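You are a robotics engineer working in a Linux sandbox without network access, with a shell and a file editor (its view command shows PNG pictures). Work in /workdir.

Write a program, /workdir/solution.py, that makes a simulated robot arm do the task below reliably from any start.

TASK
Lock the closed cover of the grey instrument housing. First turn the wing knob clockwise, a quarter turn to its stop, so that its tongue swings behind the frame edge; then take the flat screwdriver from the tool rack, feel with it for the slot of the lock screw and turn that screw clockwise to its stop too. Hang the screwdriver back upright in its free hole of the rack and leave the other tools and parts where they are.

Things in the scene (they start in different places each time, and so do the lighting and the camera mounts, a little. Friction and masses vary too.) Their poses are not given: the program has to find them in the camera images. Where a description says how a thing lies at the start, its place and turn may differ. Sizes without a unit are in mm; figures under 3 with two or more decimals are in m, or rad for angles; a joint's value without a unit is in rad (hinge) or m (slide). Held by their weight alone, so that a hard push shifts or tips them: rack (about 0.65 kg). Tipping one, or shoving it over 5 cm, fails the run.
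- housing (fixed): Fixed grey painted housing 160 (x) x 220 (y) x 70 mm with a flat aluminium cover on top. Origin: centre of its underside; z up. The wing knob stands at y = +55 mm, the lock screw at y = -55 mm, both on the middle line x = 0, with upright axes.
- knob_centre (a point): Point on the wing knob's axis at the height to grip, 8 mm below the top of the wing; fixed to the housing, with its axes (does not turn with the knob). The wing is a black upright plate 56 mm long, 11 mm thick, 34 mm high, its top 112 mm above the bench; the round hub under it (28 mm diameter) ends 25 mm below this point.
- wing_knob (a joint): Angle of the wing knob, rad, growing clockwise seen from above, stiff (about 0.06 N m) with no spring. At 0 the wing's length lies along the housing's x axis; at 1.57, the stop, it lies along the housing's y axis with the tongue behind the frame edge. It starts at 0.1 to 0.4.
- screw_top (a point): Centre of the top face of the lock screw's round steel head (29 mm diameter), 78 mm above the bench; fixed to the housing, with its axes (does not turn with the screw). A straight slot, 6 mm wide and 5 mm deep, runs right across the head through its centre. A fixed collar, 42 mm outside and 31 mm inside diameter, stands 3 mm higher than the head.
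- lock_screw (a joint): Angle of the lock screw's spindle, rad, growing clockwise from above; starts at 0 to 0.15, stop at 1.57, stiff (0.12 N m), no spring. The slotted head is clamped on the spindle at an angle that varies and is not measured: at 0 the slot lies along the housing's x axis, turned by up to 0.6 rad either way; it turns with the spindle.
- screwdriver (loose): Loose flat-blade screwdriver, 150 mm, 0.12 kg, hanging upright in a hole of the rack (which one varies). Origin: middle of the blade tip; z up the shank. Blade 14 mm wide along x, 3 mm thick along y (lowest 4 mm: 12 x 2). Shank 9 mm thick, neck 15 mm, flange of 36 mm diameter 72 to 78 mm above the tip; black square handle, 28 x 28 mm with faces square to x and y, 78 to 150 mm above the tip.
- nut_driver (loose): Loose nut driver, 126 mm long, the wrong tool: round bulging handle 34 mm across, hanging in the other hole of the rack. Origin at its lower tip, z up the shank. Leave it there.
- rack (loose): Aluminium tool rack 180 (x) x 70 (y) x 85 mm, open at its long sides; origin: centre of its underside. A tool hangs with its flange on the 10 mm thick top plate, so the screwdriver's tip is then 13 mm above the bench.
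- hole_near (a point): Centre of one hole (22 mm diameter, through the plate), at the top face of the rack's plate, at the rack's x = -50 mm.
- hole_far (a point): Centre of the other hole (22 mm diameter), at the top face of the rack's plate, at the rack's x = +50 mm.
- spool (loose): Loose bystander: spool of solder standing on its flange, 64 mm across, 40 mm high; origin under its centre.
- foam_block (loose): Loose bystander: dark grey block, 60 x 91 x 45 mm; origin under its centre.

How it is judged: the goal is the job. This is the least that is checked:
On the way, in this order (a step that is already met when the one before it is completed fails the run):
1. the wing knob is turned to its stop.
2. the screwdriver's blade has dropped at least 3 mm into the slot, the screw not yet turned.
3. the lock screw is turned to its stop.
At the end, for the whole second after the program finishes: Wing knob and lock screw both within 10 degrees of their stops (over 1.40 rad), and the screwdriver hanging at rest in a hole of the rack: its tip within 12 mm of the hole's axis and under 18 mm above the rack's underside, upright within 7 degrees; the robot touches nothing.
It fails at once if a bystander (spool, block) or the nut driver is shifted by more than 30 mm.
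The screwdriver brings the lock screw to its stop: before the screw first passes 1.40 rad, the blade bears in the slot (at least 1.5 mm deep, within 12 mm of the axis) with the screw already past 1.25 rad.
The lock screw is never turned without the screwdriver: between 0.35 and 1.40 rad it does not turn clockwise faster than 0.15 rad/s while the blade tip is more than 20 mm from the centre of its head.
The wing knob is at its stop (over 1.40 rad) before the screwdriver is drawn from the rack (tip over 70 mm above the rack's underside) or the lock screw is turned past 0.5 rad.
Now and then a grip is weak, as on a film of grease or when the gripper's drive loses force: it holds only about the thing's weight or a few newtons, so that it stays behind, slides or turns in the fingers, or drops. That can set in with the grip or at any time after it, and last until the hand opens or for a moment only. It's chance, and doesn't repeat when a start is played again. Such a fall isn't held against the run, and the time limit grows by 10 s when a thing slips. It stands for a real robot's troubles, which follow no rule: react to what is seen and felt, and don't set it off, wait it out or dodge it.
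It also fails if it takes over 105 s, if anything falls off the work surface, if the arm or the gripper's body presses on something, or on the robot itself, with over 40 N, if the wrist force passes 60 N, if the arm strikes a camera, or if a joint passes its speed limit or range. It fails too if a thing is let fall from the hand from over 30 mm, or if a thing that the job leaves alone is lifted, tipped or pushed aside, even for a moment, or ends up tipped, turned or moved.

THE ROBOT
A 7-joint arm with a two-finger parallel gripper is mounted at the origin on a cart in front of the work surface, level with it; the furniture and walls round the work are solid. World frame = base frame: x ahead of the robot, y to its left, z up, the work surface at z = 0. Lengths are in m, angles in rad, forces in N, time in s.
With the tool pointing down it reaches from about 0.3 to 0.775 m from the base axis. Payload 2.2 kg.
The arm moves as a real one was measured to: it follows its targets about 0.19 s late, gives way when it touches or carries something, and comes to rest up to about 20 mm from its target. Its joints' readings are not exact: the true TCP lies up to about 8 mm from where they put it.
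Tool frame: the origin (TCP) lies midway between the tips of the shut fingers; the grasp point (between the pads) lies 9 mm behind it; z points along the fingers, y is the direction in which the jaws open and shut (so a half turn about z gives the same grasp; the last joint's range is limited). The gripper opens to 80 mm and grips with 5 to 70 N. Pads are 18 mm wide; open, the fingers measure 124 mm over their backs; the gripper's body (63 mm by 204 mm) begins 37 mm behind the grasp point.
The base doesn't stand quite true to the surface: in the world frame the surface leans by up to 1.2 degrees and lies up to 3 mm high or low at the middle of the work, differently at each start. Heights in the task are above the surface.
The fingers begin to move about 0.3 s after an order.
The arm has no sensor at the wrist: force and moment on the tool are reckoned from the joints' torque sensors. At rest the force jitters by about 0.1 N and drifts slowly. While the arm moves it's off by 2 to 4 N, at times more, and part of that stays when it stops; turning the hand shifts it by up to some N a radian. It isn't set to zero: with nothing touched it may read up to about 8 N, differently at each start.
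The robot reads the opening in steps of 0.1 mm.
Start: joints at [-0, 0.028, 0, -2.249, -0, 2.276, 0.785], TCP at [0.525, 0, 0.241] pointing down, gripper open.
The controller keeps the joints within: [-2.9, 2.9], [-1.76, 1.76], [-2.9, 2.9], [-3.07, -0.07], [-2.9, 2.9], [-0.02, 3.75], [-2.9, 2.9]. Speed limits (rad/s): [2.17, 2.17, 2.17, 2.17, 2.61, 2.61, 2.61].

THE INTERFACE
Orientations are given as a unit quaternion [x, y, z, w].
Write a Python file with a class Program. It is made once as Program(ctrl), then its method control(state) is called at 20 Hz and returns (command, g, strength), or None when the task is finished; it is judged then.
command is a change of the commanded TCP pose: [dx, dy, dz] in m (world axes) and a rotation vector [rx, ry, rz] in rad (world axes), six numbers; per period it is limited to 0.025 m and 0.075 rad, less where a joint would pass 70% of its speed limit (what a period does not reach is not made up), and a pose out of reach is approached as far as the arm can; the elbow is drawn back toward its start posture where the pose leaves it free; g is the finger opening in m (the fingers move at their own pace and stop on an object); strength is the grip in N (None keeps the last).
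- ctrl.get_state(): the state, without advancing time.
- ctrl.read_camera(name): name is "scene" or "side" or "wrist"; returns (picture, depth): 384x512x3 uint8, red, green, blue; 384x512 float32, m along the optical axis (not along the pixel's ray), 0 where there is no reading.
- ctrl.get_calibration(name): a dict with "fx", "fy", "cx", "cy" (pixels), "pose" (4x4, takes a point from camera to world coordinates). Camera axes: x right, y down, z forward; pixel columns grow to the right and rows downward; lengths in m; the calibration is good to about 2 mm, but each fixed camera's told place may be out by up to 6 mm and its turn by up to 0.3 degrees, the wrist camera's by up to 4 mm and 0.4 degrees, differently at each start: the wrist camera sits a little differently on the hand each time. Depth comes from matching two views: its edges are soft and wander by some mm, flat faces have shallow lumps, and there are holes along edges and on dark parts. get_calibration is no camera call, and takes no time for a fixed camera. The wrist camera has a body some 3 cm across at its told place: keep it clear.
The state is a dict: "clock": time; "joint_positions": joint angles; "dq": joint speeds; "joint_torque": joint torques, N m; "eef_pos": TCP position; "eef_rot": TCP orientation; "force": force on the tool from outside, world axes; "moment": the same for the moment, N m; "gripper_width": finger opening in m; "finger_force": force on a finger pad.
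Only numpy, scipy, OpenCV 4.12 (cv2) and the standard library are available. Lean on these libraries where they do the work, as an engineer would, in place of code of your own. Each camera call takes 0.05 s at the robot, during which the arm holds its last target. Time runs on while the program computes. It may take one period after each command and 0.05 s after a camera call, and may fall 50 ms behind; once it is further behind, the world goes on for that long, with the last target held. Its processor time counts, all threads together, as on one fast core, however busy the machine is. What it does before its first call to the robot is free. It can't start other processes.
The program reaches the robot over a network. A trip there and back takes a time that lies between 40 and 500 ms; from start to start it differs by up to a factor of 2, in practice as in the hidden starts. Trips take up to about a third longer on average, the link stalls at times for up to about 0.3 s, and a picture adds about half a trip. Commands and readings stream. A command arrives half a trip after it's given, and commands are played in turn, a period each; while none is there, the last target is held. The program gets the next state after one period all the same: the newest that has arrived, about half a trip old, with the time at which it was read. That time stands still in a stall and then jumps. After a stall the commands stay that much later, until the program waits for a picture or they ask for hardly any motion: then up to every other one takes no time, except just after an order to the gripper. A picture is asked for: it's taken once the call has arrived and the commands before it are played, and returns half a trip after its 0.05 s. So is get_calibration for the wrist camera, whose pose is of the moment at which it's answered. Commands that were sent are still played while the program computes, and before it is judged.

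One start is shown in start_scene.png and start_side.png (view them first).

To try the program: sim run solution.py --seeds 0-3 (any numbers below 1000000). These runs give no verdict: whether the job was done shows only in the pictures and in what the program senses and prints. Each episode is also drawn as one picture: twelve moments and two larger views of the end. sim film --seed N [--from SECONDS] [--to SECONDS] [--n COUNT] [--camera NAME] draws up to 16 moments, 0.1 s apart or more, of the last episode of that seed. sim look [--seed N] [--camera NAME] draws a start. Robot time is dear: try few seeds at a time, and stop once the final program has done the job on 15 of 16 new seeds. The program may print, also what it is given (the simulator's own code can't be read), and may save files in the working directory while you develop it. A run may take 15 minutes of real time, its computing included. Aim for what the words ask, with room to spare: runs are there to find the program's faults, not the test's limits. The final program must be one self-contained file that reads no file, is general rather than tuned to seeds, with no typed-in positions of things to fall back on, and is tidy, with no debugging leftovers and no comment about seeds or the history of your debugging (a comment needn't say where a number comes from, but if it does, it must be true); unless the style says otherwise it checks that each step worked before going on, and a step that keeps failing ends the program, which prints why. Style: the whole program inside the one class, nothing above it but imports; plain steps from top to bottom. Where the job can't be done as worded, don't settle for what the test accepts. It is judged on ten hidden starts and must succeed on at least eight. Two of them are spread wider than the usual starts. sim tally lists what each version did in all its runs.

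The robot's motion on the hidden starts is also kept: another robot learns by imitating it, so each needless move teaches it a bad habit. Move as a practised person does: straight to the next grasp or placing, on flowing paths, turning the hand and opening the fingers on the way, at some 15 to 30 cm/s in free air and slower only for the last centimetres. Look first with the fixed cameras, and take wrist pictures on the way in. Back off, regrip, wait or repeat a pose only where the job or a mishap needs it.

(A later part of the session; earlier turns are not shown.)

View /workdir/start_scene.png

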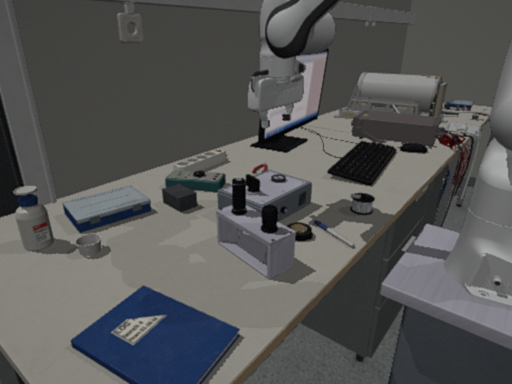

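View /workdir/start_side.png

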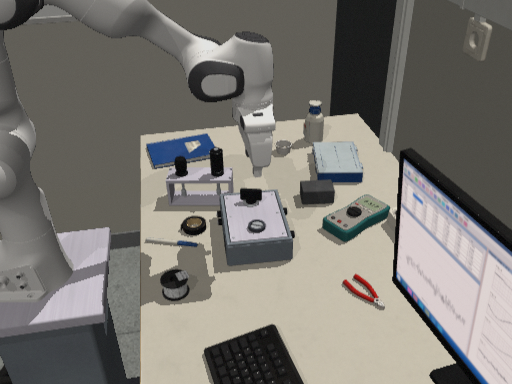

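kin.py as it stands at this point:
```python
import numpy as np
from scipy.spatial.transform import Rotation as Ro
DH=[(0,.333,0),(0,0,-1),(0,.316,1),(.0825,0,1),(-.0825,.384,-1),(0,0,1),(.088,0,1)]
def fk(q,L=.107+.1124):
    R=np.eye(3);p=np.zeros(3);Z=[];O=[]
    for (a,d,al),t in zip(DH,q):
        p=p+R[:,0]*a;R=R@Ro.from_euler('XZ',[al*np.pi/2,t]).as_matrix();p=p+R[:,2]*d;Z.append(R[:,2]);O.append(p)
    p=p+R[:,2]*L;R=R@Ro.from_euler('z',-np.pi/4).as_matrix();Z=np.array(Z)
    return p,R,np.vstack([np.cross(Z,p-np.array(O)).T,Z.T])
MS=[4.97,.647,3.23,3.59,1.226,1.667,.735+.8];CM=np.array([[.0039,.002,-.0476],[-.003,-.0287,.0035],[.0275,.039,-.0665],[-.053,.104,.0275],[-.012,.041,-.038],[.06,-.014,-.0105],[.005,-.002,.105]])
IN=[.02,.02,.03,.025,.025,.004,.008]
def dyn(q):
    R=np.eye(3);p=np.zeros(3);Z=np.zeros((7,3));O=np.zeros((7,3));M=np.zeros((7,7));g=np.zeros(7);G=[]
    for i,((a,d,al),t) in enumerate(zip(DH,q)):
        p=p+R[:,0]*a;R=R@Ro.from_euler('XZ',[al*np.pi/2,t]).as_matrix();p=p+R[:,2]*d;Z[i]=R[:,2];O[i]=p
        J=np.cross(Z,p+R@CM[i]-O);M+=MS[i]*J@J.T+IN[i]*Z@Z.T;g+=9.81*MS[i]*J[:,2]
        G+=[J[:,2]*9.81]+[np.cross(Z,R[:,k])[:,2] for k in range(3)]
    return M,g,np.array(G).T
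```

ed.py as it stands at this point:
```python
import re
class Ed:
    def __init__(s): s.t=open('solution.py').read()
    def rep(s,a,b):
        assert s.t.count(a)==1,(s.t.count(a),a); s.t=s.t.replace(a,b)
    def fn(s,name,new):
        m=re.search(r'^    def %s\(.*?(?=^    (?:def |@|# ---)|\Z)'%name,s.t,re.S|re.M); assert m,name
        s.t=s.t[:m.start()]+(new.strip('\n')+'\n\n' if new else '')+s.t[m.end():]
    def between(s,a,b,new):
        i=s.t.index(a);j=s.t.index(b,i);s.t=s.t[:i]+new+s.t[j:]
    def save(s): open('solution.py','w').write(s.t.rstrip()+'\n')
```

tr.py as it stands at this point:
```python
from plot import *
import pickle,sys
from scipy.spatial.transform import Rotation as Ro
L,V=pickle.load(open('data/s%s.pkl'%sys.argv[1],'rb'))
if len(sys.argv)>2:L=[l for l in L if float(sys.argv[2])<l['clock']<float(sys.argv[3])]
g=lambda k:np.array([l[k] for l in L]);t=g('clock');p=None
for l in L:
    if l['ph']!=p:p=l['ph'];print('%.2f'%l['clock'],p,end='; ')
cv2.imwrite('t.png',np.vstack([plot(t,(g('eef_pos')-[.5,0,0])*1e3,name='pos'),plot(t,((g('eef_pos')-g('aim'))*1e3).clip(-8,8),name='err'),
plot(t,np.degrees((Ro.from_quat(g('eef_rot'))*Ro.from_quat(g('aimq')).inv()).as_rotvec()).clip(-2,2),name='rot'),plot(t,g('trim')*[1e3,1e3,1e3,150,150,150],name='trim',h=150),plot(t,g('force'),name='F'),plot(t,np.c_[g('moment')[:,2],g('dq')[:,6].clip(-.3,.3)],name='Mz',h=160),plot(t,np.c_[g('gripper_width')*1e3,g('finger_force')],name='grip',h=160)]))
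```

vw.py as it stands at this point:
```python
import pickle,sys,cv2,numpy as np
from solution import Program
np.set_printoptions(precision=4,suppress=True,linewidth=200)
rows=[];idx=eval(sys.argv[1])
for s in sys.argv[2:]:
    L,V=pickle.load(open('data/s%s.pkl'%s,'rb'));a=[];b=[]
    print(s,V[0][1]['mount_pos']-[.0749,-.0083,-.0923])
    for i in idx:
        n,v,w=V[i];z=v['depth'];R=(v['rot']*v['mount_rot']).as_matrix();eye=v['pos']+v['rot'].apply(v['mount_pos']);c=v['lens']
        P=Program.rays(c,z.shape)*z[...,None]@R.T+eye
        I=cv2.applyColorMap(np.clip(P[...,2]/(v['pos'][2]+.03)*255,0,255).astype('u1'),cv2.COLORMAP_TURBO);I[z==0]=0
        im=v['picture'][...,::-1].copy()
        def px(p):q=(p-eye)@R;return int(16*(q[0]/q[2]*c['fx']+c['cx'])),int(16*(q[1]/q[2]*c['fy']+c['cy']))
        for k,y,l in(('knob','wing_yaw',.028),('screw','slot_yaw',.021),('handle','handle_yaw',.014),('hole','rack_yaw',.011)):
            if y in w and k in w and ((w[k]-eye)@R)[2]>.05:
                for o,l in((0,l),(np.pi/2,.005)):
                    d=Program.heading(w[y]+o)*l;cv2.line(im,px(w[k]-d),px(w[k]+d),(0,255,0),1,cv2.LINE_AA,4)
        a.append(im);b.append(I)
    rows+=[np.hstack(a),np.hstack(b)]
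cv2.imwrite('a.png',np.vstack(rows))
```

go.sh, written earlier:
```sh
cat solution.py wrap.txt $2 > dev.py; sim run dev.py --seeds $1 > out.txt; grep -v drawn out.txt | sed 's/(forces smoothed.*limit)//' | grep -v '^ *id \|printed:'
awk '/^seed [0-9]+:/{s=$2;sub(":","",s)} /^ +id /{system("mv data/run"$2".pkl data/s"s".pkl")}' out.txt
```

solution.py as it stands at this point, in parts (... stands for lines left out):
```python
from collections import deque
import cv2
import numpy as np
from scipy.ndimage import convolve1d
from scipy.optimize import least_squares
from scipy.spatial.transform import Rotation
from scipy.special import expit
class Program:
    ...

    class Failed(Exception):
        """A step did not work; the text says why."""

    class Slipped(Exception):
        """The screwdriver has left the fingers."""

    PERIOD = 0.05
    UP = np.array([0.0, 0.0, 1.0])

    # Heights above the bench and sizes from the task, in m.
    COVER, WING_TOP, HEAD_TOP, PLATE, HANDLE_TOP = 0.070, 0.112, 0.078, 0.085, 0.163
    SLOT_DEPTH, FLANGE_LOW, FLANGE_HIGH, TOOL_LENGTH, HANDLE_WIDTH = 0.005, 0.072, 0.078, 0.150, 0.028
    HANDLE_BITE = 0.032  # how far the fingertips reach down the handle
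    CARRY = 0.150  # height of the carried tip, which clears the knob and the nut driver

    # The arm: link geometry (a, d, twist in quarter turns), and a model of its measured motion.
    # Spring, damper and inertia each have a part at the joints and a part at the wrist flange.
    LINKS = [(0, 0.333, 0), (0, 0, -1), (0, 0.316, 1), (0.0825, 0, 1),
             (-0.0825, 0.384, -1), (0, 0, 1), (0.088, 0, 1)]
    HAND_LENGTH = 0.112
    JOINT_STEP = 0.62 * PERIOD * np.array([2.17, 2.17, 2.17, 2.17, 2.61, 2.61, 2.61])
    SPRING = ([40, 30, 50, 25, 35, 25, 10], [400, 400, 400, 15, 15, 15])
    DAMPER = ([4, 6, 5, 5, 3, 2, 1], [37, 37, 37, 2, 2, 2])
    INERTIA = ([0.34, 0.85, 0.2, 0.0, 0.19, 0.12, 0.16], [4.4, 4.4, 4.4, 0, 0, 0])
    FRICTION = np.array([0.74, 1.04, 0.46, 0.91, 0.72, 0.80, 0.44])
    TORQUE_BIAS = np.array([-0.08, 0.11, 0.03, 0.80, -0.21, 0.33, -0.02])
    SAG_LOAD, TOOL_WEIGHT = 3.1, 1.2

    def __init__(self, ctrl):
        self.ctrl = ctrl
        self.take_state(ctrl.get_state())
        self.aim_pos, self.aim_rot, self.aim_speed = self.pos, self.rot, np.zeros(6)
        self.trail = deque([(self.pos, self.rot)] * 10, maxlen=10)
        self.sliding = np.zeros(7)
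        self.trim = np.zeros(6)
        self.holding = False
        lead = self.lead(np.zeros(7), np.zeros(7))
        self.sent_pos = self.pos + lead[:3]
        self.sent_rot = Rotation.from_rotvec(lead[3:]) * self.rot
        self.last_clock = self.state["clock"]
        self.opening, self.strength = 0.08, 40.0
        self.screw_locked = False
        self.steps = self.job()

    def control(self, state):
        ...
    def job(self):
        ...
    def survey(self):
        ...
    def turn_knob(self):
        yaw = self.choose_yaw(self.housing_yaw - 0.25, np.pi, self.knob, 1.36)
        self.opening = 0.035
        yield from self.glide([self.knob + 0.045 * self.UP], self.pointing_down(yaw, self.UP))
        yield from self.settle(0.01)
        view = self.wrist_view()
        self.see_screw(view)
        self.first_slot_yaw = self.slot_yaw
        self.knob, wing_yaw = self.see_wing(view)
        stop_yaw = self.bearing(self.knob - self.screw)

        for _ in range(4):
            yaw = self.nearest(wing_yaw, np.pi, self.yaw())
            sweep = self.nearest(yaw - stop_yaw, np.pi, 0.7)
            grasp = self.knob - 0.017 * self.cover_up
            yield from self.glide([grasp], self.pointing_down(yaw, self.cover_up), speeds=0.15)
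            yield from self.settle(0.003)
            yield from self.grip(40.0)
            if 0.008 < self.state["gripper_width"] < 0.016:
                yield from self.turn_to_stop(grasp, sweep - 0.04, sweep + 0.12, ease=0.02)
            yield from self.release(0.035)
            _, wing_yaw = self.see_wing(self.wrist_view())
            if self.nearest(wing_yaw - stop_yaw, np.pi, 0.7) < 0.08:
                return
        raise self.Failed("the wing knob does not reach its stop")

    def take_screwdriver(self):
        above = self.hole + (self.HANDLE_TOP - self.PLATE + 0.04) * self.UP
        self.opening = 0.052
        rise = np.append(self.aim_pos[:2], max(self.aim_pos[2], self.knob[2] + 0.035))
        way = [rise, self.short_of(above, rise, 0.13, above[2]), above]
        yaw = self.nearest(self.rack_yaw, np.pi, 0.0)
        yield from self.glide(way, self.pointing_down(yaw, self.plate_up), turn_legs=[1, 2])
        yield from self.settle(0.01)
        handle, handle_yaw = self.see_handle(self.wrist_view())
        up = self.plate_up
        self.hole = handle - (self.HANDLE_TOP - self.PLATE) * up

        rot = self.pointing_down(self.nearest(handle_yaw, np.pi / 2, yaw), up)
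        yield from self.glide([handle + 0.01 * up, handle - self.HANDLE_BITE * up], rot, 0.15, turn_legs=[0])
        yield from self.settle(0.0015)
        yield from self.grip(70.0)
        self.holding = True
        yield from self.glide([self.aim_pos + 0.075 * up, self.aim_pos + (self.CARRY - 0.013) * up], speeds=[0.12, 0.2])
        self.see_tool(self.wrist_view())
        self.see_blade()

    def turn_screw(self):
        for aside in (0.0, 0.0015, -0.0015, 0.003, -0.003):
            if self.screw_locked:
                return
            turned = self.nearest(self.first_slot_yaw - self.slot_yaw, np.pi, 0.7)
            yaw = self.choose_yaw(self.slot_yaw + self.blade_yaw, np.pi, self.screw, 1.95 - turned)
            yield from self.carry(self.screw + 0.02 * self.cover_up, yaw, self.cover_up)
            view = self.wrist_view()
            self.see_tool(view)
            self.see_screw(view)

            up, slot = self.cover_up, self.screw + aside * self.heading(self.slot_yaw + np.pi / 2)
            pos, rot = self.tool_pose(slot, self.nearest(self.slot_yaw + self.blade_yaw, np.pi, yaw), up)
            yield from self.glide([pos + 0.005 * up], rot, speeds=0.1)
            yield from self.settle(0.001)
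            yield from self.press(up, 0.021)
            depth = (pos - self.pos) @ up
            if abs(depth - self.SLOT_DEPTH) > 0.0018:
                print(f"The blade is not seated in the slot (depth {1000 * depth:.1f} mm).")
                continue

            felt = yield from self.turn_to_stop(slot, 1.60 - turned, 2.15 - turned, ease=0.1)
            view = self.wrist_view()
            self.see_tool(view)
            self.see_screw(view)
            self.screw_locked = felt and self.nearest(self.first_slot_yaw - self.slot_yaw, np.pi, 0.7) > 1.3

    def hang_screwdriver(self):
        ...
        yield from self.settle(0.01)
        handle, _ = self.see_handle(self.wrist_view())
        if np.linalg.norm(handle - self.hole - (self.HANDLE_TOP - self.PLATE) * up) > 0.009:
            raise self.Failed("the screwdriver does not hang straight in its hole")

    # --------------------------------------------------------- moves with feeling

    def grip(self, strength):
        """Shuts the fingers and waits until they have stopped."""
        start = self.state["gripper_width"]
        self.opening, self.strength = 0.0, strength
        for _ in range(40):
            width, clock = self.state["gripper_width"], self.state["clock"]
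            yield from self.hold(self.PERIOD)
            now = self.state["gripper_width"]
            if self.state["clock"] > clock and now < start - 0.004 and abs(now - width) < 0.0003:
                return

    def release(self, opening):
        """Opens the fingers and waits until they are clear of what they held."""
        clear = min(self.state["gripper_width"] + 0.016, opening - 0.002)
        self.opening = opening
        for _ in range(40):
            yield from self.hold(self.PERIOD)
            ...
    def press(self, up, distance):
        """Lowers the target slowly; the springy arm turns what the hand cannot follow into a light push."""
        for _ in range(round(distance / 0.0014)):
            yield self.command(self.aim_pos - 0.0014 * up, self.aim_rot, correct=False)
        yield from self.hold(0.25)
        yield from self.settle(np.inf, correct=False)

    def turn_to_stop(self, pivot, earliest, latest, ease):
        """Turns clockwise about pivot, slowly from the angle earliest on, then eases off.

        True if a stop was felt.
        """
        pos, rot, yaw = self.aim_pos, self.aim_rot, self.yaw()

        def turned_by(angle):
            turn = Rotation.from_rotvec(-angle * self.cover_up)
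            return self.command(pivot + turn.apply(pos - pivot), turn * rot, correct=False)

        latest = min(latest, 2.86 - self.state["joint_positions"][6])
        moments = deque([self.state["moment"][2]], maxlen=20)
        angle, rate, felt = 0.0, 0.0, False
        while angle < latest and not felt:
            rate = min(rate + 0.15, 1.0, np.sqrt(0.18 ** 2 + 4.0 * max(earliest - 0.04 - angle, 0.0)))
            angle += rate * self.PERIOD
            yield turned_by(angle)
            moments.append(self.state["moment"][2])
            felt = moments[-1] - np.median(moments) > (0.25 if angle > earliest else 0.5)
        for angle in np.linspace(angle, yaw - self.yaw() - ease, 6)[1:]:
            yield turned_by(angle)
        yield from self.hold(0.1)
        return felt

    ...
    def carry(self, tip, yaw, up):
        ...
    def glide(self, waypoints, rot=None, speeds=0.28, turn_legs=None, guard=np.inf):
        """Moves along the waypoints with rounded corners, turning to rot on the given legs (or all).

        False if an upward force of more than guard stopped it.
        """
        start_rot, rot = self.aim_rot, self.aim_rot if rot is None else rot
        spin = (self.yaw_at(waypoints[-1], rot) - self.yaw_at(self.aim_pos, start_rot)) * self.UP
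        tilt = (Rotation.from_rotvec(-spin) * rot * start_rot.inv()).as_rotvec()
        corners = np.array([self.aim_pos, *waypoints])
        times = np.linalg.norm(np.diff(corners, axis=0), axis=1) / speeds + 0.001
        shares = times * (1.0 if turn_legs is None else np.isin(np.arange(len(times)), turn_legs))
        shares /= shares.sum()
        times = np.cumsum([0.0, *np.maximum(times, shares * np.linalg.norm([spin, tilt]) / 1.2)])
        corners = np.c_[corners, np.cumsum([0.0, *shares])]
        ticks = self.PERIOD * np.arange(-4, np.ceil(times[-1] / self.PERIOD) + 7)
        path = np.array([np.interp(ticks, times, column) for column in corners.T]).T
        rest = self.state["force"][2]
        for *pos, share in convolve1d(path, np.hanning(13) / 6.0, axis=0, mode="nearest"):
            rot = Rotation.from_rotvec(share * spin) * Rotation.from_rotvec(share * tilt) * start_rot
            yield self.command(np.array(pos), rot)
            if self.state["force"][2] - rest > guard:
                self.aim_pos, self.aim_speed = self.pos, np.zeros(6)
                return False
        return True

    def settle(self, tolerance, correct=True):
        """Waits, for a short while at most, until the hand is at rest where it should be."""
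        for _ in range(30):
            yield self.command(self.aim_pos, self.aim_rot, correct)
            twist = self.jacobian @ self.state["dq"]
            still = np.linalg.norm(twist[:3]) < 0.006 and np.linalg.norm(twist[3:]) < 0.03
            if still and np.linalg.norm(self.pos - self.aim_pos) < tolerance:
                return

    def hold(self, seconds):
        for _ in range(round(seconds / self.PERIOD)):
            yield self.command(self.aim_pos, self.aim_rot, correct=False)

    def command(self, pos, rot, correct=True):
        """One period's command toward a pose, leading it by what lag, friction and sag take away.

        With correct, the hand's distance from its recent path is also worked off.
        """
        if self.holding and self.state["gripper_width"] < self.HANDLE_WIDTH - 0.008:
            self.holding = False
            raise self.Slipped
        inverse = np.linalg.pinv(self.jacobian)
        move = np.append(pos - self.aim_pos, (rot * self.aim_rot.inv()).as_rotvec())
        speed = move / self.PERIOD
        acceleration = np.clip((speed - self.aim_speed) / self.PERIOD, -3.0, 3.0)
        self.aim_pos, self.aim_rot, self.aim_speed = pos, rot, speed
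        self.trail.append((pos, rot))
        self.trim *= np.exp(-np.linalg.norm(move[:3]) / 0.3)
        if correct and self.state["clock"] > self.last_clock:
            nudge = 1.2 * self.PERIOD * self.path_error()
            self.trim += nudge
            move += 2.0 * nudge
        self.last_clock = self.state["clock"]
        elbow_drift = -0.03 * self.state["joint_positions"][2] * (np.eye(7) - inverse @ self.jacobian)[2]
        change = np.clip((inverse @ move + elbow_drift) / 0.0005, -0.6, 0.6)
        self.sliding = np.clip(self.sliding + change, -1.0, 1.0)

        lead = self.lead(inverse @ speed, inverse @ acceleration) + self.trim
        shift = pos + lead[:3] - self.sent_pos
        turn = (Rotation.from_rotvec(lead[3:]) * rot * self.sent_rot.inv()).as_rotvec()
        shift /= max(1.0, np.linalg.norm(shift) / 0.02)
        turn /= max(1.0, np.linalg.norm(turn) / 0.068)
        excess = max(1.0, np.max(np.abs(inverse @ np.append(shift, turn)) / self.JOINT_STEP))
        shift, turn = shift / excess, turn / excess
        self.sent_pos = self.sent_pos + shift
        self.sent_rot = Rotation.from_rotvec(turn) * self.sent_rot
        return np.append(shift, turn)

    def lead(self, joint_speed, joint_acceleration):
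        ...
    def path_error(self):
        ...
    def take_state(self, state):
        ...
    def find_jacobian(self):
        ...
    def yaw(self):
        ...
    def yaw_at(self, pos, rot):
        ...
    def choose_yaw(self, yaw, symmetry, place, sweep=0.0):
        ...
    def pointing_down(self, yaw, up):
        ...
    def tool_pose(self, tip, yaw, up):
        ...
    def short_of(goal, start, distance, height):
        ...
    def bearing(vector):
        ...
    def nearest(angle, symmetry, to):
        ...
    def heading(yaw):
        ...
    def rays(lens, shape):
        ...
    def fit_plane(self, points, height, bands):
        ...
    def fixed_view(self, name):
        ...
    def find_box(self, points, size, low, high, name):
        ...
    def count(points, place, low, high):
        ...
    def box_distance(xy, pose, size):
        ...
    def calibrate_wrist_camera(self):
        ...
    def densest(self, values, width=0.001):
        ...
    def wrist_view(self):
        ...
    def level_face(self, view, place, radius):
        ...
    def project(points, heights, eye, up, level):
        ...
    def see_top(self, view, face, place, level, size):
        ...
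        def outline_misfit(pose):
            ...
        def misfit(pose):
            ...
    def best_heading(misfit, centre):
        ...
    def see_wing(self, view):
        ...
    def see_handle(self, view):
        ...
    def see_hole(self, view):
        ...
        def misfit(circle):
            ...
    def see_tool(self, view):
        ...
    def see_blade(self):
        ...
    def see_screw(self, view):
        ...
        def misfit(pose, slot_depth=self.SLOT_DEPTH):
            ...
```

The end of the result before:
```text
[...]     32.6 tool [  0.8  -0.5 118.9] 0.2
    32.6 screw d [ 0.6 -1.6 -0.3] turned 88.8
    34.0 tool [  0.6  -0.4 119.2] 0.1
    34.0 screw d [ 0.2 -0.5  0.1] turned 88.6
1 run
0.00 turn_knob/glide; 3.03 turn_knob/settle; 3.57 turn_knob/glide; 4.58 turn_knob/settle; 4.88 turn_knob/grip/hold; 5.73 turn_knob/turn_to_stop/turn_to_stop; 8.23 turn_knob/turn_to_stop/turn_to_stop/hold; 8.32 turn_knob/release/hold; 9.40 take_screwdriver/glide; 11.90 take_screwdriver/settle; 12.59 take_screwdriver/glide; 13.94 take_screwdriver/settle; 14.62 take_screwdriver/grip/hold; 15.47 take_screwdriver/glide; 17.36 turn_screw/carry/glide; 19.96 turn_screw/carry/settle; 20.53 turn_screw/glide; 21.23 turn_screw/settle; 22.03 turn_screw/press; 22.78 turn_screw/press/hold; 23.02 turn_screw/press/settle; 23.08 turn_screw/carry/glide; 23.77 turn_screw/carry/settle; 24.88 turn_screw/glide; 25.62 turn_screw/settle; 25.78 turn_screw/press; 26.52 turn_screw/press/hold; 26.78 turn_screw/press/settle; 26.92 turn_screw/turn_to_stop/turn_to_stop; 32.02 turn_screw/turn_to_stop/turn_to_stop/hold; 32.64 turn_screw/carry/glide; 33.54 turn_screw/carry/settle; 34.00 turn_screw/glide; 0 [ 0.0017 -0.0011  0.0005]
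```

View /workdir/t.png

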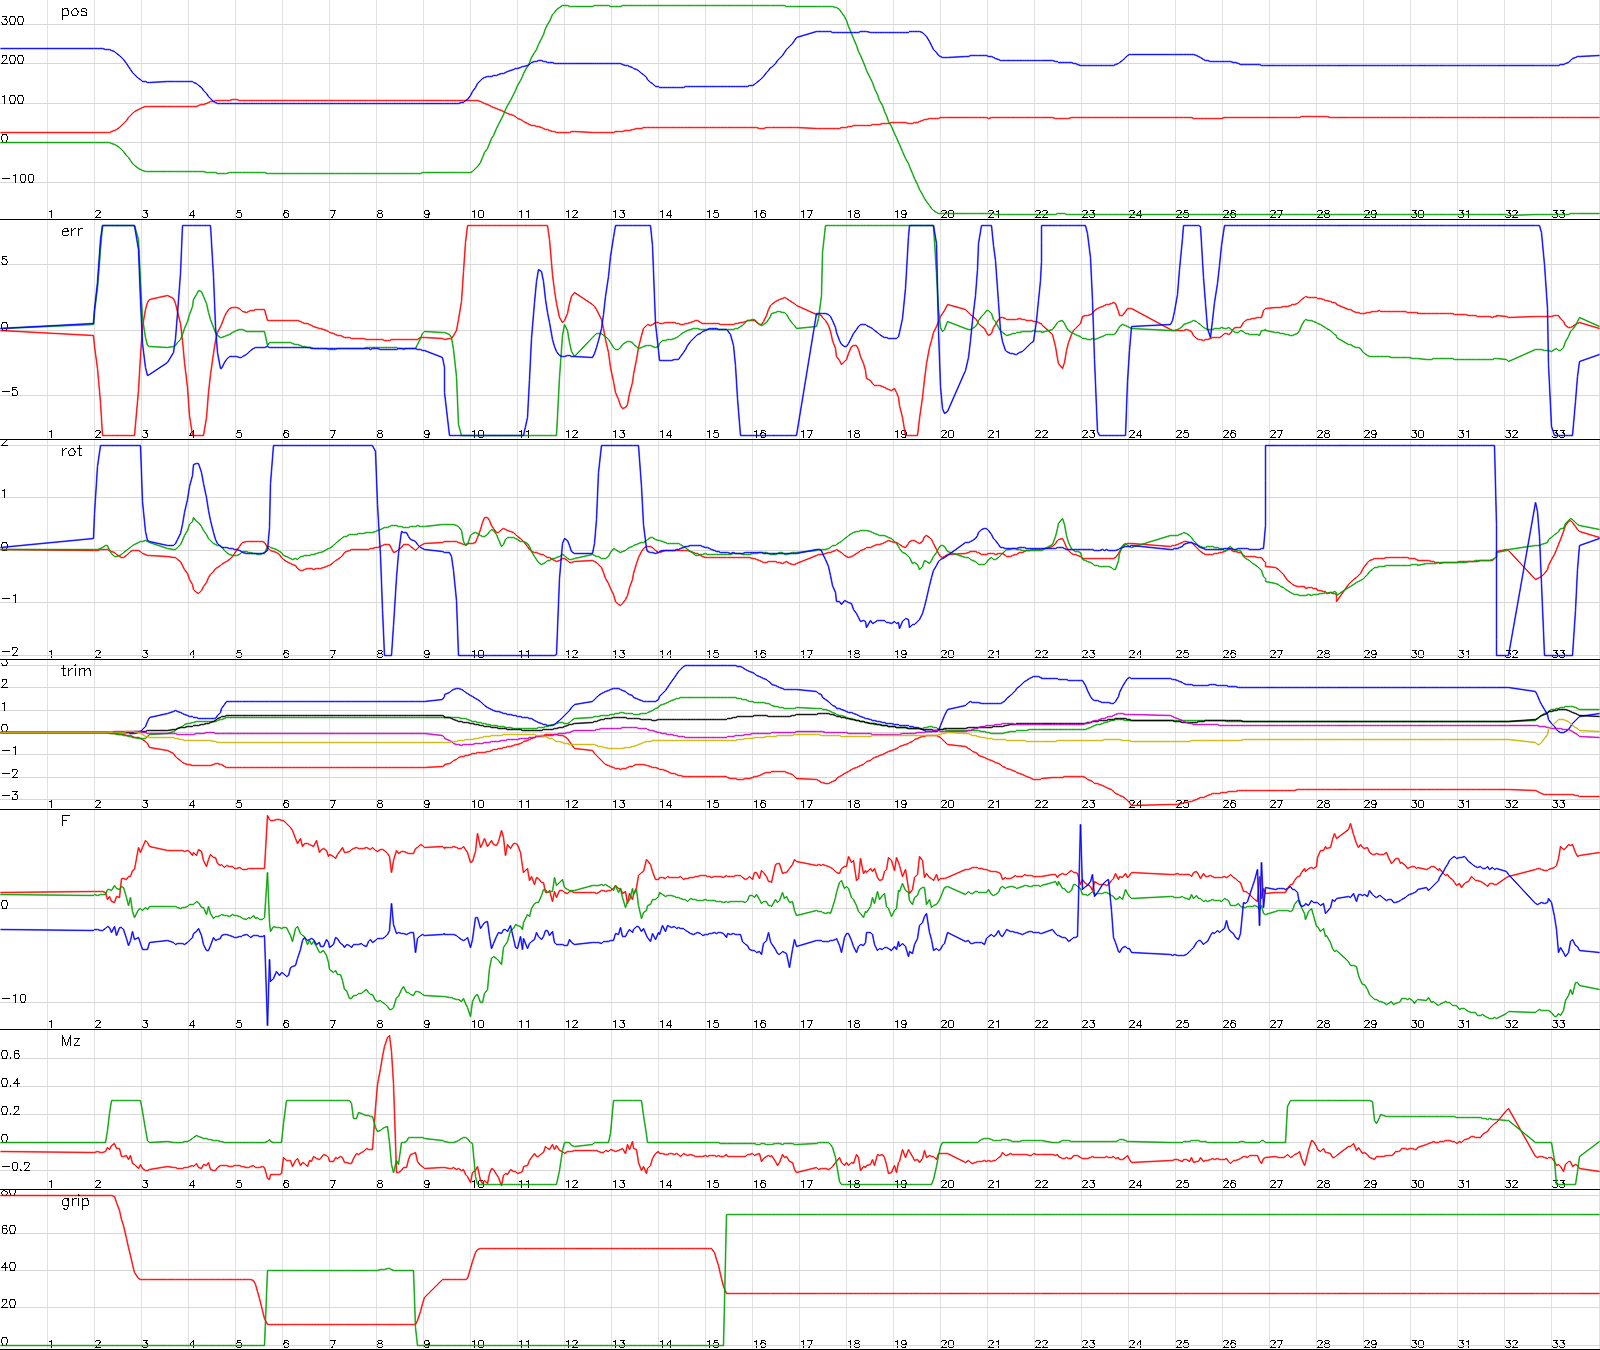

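```bash
cd /workdir; python3 -c "
from kin import *
print(fk([0,.028,0,-2.249,0,2.276,.785],.2192)[:2])"
cat > e2.py <<'E'
from ed import Ed
e=Ed()
e.rep('''        lead = self.lead(np.zeros(7), np.zeros(7))
        self.sent_pos = self.pos + lead[:3]
        self.sent_rot = Rotation.from_rotvec(lead[3:]) * self.rot
''','''        self.sent_pos, self.sent_rot = self.START_TARGET, self.pointing_down(0.0, self.UP)
''')
e.rep("    HAND_LENGTH = 0.112\n","    HAND_LENGTH = 0.112\n    START_TARGET = np.array([0.525, 0.0, 0.241])\n")
e.rep('''        speed = move / self.PERIOD
        acceleration = np.clip((speed - self.aim_speed) / self.PERIOD, -3.0, 3.0)
        self.aim_pos, self.aim_rot, self.aim_speed = pos, rot, speed
''','''        speed = (move / self.PERIOD + self.aim_speed) / 2
        acceleration = np.clip((move / self.PERIOD - self.aim_speed) / self.PERIOD, -4.0, 4.0)
        due_pos, due_rot = self.aim_pos, self.aim_rot
        self.aim_pos, self.aim_rot, self.aim_speed = pos, rot, move / self.PERIOD
''')
e.rep("shift = pos + lead[:3]","shift = due_pos + lead[:3]")
e.rep("(lead[3:]) * rot *","(lead[3:]) * due_rot *")
e.rep("np.arange(-4, np.ceil(times[-1] / self.PERIOD) + 7)","np.arange(-4, np.ceil(times[-1] / self.PERIOD) + 7)")
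e.rep("np.hanning(13) / 6.0","np.hanning(15) / 7.0")
e.rep("np.arange(-4, np.ceil","np.arange(-5, np.ceil")
e.fn('settle','''
    def settle(self, tolerance, correct=True):
        """Waits, for a short while at most, until the hand is at rest where it should be."""
        calm = 0
        for _ in range(30):
            yield self.command(self.aim_pos, self.aim_rot, correct)
            twist = self.jacobian @ self.state["dq"]
            still = np.linalg.norm(twist[:3]) < 0.006 and np.linalg.norm(twist[3:]) < 0.03
            calm = calm + 1 if still else 0
            if calm >= 2 and np.linalg.norm(self.pos - self.aim_pos) < tolerance:
                return
''')
e.fn('grip','''
    def grip(self, strength):
        """Shuts the fingers while the hand comes to rest, and waits until they have stopped."""
        start = self.state["gripper_width"]
        self.opening, self.strength = 0.0, strength
        for _ in range(40):
            width, clock = self.state["gripper_width"], self.state["clock"]
            yield self.command(self.aim_pos, self.aim_rot, correct=width > start - 0.002)
            now = self.state["gripper_width"]
            if self.state["clock"] > clock and now < start - 0.004 and abs(now - width) < 0.0003:
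                return
''')
e.rep("            yield from self.settle(0.003)\n","")
e.rep("        yield from self.settle(0.0015)\n","")
e.rep("sweep - 0.04, sweep + 0.12, ease=0.02)","sweep - 0.04, sweep + 0.12, creep=0.18, ease=0.02)")
e.rep("latest, ease):","latest, creep, ease):")
e.rep("slowly from the angle earliest on, then eases off.","at the rate creep from the angle earliest on, then eases off.")
e.rep("True if a stop was felt.","Ends where a stop is felt, else at the angle latest. Returns how far the hand turned.")
e.rep("0.18 ** 2","creep ** 2")
e.rep('''        for angle in np.linspace(angle, yaw - self.yaw() - ease, 6)[1:]:
            yield turned_by(angle)
        yield from self.hold(0.1)
        return felt
''','''        reached = yaw - self.yaw() if felt else angle
        for share in np.sin(np.linspace(0.0, np.pi / 2, 9)[1:]) ** 2:
            yield turned_by(angle + share * (reached - ease - angle))
        return reached
''')
e.rep("1.95 - turned","2.1 - turned")
e.rep("felt = yield from self.turn_to_stop(slot, 1.60 - turned, 2.15 - turned, ease=0.1)\n","swept = yield from self.turn_to_stop(slot, 1.8 - turned, self.LATEST - turned, creep=0.4, ease=0.2)\n            yield from self.settle(np.inf, correct=False)\n")
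e.rep("    PERIOD = 0.05\n","    PERIOD = 0.05\n    LATEST = 2.1\n")
e.rep('''            self.screw_locked = felt and self.nearest(self.first_slot_yaw - self.slot_yaw, np.pi, 0.7) > 1.3
''','''            total = self.nearest(self.first_slot_yaw - self.slot_yaw, np.pi, 0.7)
            self.screw_locked = total > 1.33 and swept - (total - turned) > 0.42
''')
e.save()
E
python3 e2.py; cat > x.txt <<'E'
    CAP=60; LATEST=1.1
    def press(s,*a):
        yield from super().press(*a)
        if s.state['clock']>26: s.LATEST=2.1
E
sed -i "s/'turn',str(r)/'turn',np.degrees(r)/" wrap.txt; bash go.sh 4-5 x.txt; python3 tr.py 4; python3 vw.py 2,4,5,8 4 5
```

View /workdir/t.png

View /workdir/a.png

```text
(array([ 5.24792741e-01, -2.13049565e-16,  2.40850268e-01]), array([[ 9.99999421e-01,  3.98163188e-04, -9.99999833e-04],
       [ 3.98163387e-04, -9.99999921e-01, -4.81366085e-16],
       [-9.99999754e-04, -3.98163320e-07, -9.99999500e-01]]))
seed 4: ran (43.55 s, 1.04 s of it while the program computed)
  peaks : {'wrist_N': 11.16, 'joint_speed': 0.64}
    5.9 screw d [9.4 2.1 7.9] turned 0.0
    5.9 wing d [11.5  2.3  7.2] left 62.5 dist 110.8
    10.3 turn 68.9 69.4 seat 0
    11.3 wing d [-0.6  0.3  0.3] left 0.7 dist 110.9
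    14.2 handle d [6.8 0.2 8.3] -1.6
    18.0 tool [ -0.4  -0.5 118.3] -0.0
    21.8 tool [ -0.5  -0.7 118.2] -0.1
    21.8 screw d [ 1.  -0.3  0.7] turned 1.8
    25.5 turn 63.5 62.2 seat [-1.7  0.9  5.9]
    26.2 tool [ -0.8  -0.9 118.3] -0.3
    26.2 screw d [-1.2  0.6 -0.6] turned 39.7
    27.9 tool [ -0.6  -0.7 118.1] -0.1
    27.9 screw d [ 0.  -0.7  0.4] turned 43.3
    32.6 turn 81.2 78.3 seat [-0.8  0.8  5.5]
    33.2 tool [ -2.   -1.  118.1] -0.7
    33.2 screw d [ 0.1  0.9 -0.4] turned 89.1
    37.0 tool [ -0.6  -0.9 118.2] -0.1
    37.0 hole d [0.1 1.1 0.3]
    42.1 handle d [ 1.  -0.4  0.1] -44.2
    Done: the knob and the screw are at their stops, the screwdriver hangs in the rack.
seed 5: ran (40.4 s, 1.02 s of it while the program computed)
  peaks : {'wrist_N': 9.31, 'joint_speed': 0.45}
    3.9 screw d [5.2 2.2 1.9] turned 0.0
    3.9 wing d [6.9 1.6 3.6] left 72.1 dist 110.4
    8.5 turn 76.2 77.0 seat 0
    9.5 wing d [ 0.1 -0.1 -0.1] left -0.2 dist 110.3
    12.2 handle d [10.6  2.6  7.7] -16.5
    16.2 tool [ -0.8  -0.2 118.6] -0.1
    19.0 tool [ -0.8  -0.2 118.8] -0.1
    19.0 screw d [ 1.8 -1.8  0.6] turned 1.8
    22.8 turn 63.5 62.5 seat [2.9 0.3 5.8]
    23.6 tool [ -0.8   0.  118.5] -0.1
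    23.6 screw d [-0.1  0.1 -0.3] turned 41.0
    25.2 tool [ -0.6  -0.1 118.7] -0.0
    25.2 screw d [-0.1 -0.2  0.5] turned 39.9
    29.9 turn 80.3 78.6 seat [2.6 0.3 6. ]
    30.7 tool [ -0.   -0.1 118.8] 0.2
    30.7 screw d [ 0.1 -0.  -0.7] turned 85.8
    33.6 tool [ -0.5  -0.3 118.9] 0.0
    33.6 hole d [ 0.9 -2.   0.2]
    38.9 handle d [ 0.   0.4 -0.3] 39.3
    Done: the knob and the screw are at their stops, the screwdriver hangs in the rack.
2 run
0.00 turn_knob/glide; 4.58 turn_knob/settle; 5.88 turn_knob/glide; 6.95 turn_knob/grip; 7.72 turn_knob/turn_to_stop/turn_to_stop; 10.35 turn_knob/release/hold; 11.34 take_screwdriver/glide; 13.34 take_screwdriver/settle; 14.18 take_screwdriver/glide; 15.23 take_screwdriver/grip; 16.12 take_screwdriver/glide; 18.02 turn_screw/carry/glide; 21.03 turn_screw/carry/settle; 21.75 turn_screw/glide; 22.48 turn_screw/settle; 22.78 turn_screw/press/press; 23.55 turn_screw/press/press/hold; 23.80 turn_screw/press/press/settle; 23.89 turn_screw/turn_to_stop/turn_to_stop; 25.53 turn_screw/settle; 26.19 turn_screw/carry/glide; 27.05 turn_screw/carry/settle; 27.89 turn_screw/glide; 28.69 turn_screw/settle; 28.93 turn_screw/press/press; 29.68 turn_screw/press/press/hold; 29.93 turn_screw/press/press/settle; 30.03 turn_screw/turn_to_stop/turn_to_stop; 32.58 turn_screw/settle; 33.22 hang_screwdriver/carry/glide; 35.43 hang_screwdriver/carry/settle; 37.05 hang_screwdriver/glide; 38.67 hang_screwdriver/press/press; 38.97 hang_screwdriver/press/press/hold; 39.20 hang_screwdriver/press/press/settle; 39.33 hang_screwdriver/release/hold; 40.17 hang_screwdriver/glide; 41.17 hang_screwdriver/settle; 42.12 ; 4 [-0.0007  0.0003 -0.0042]
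5 [-0.0027 -0.0007 -0.0028]
```

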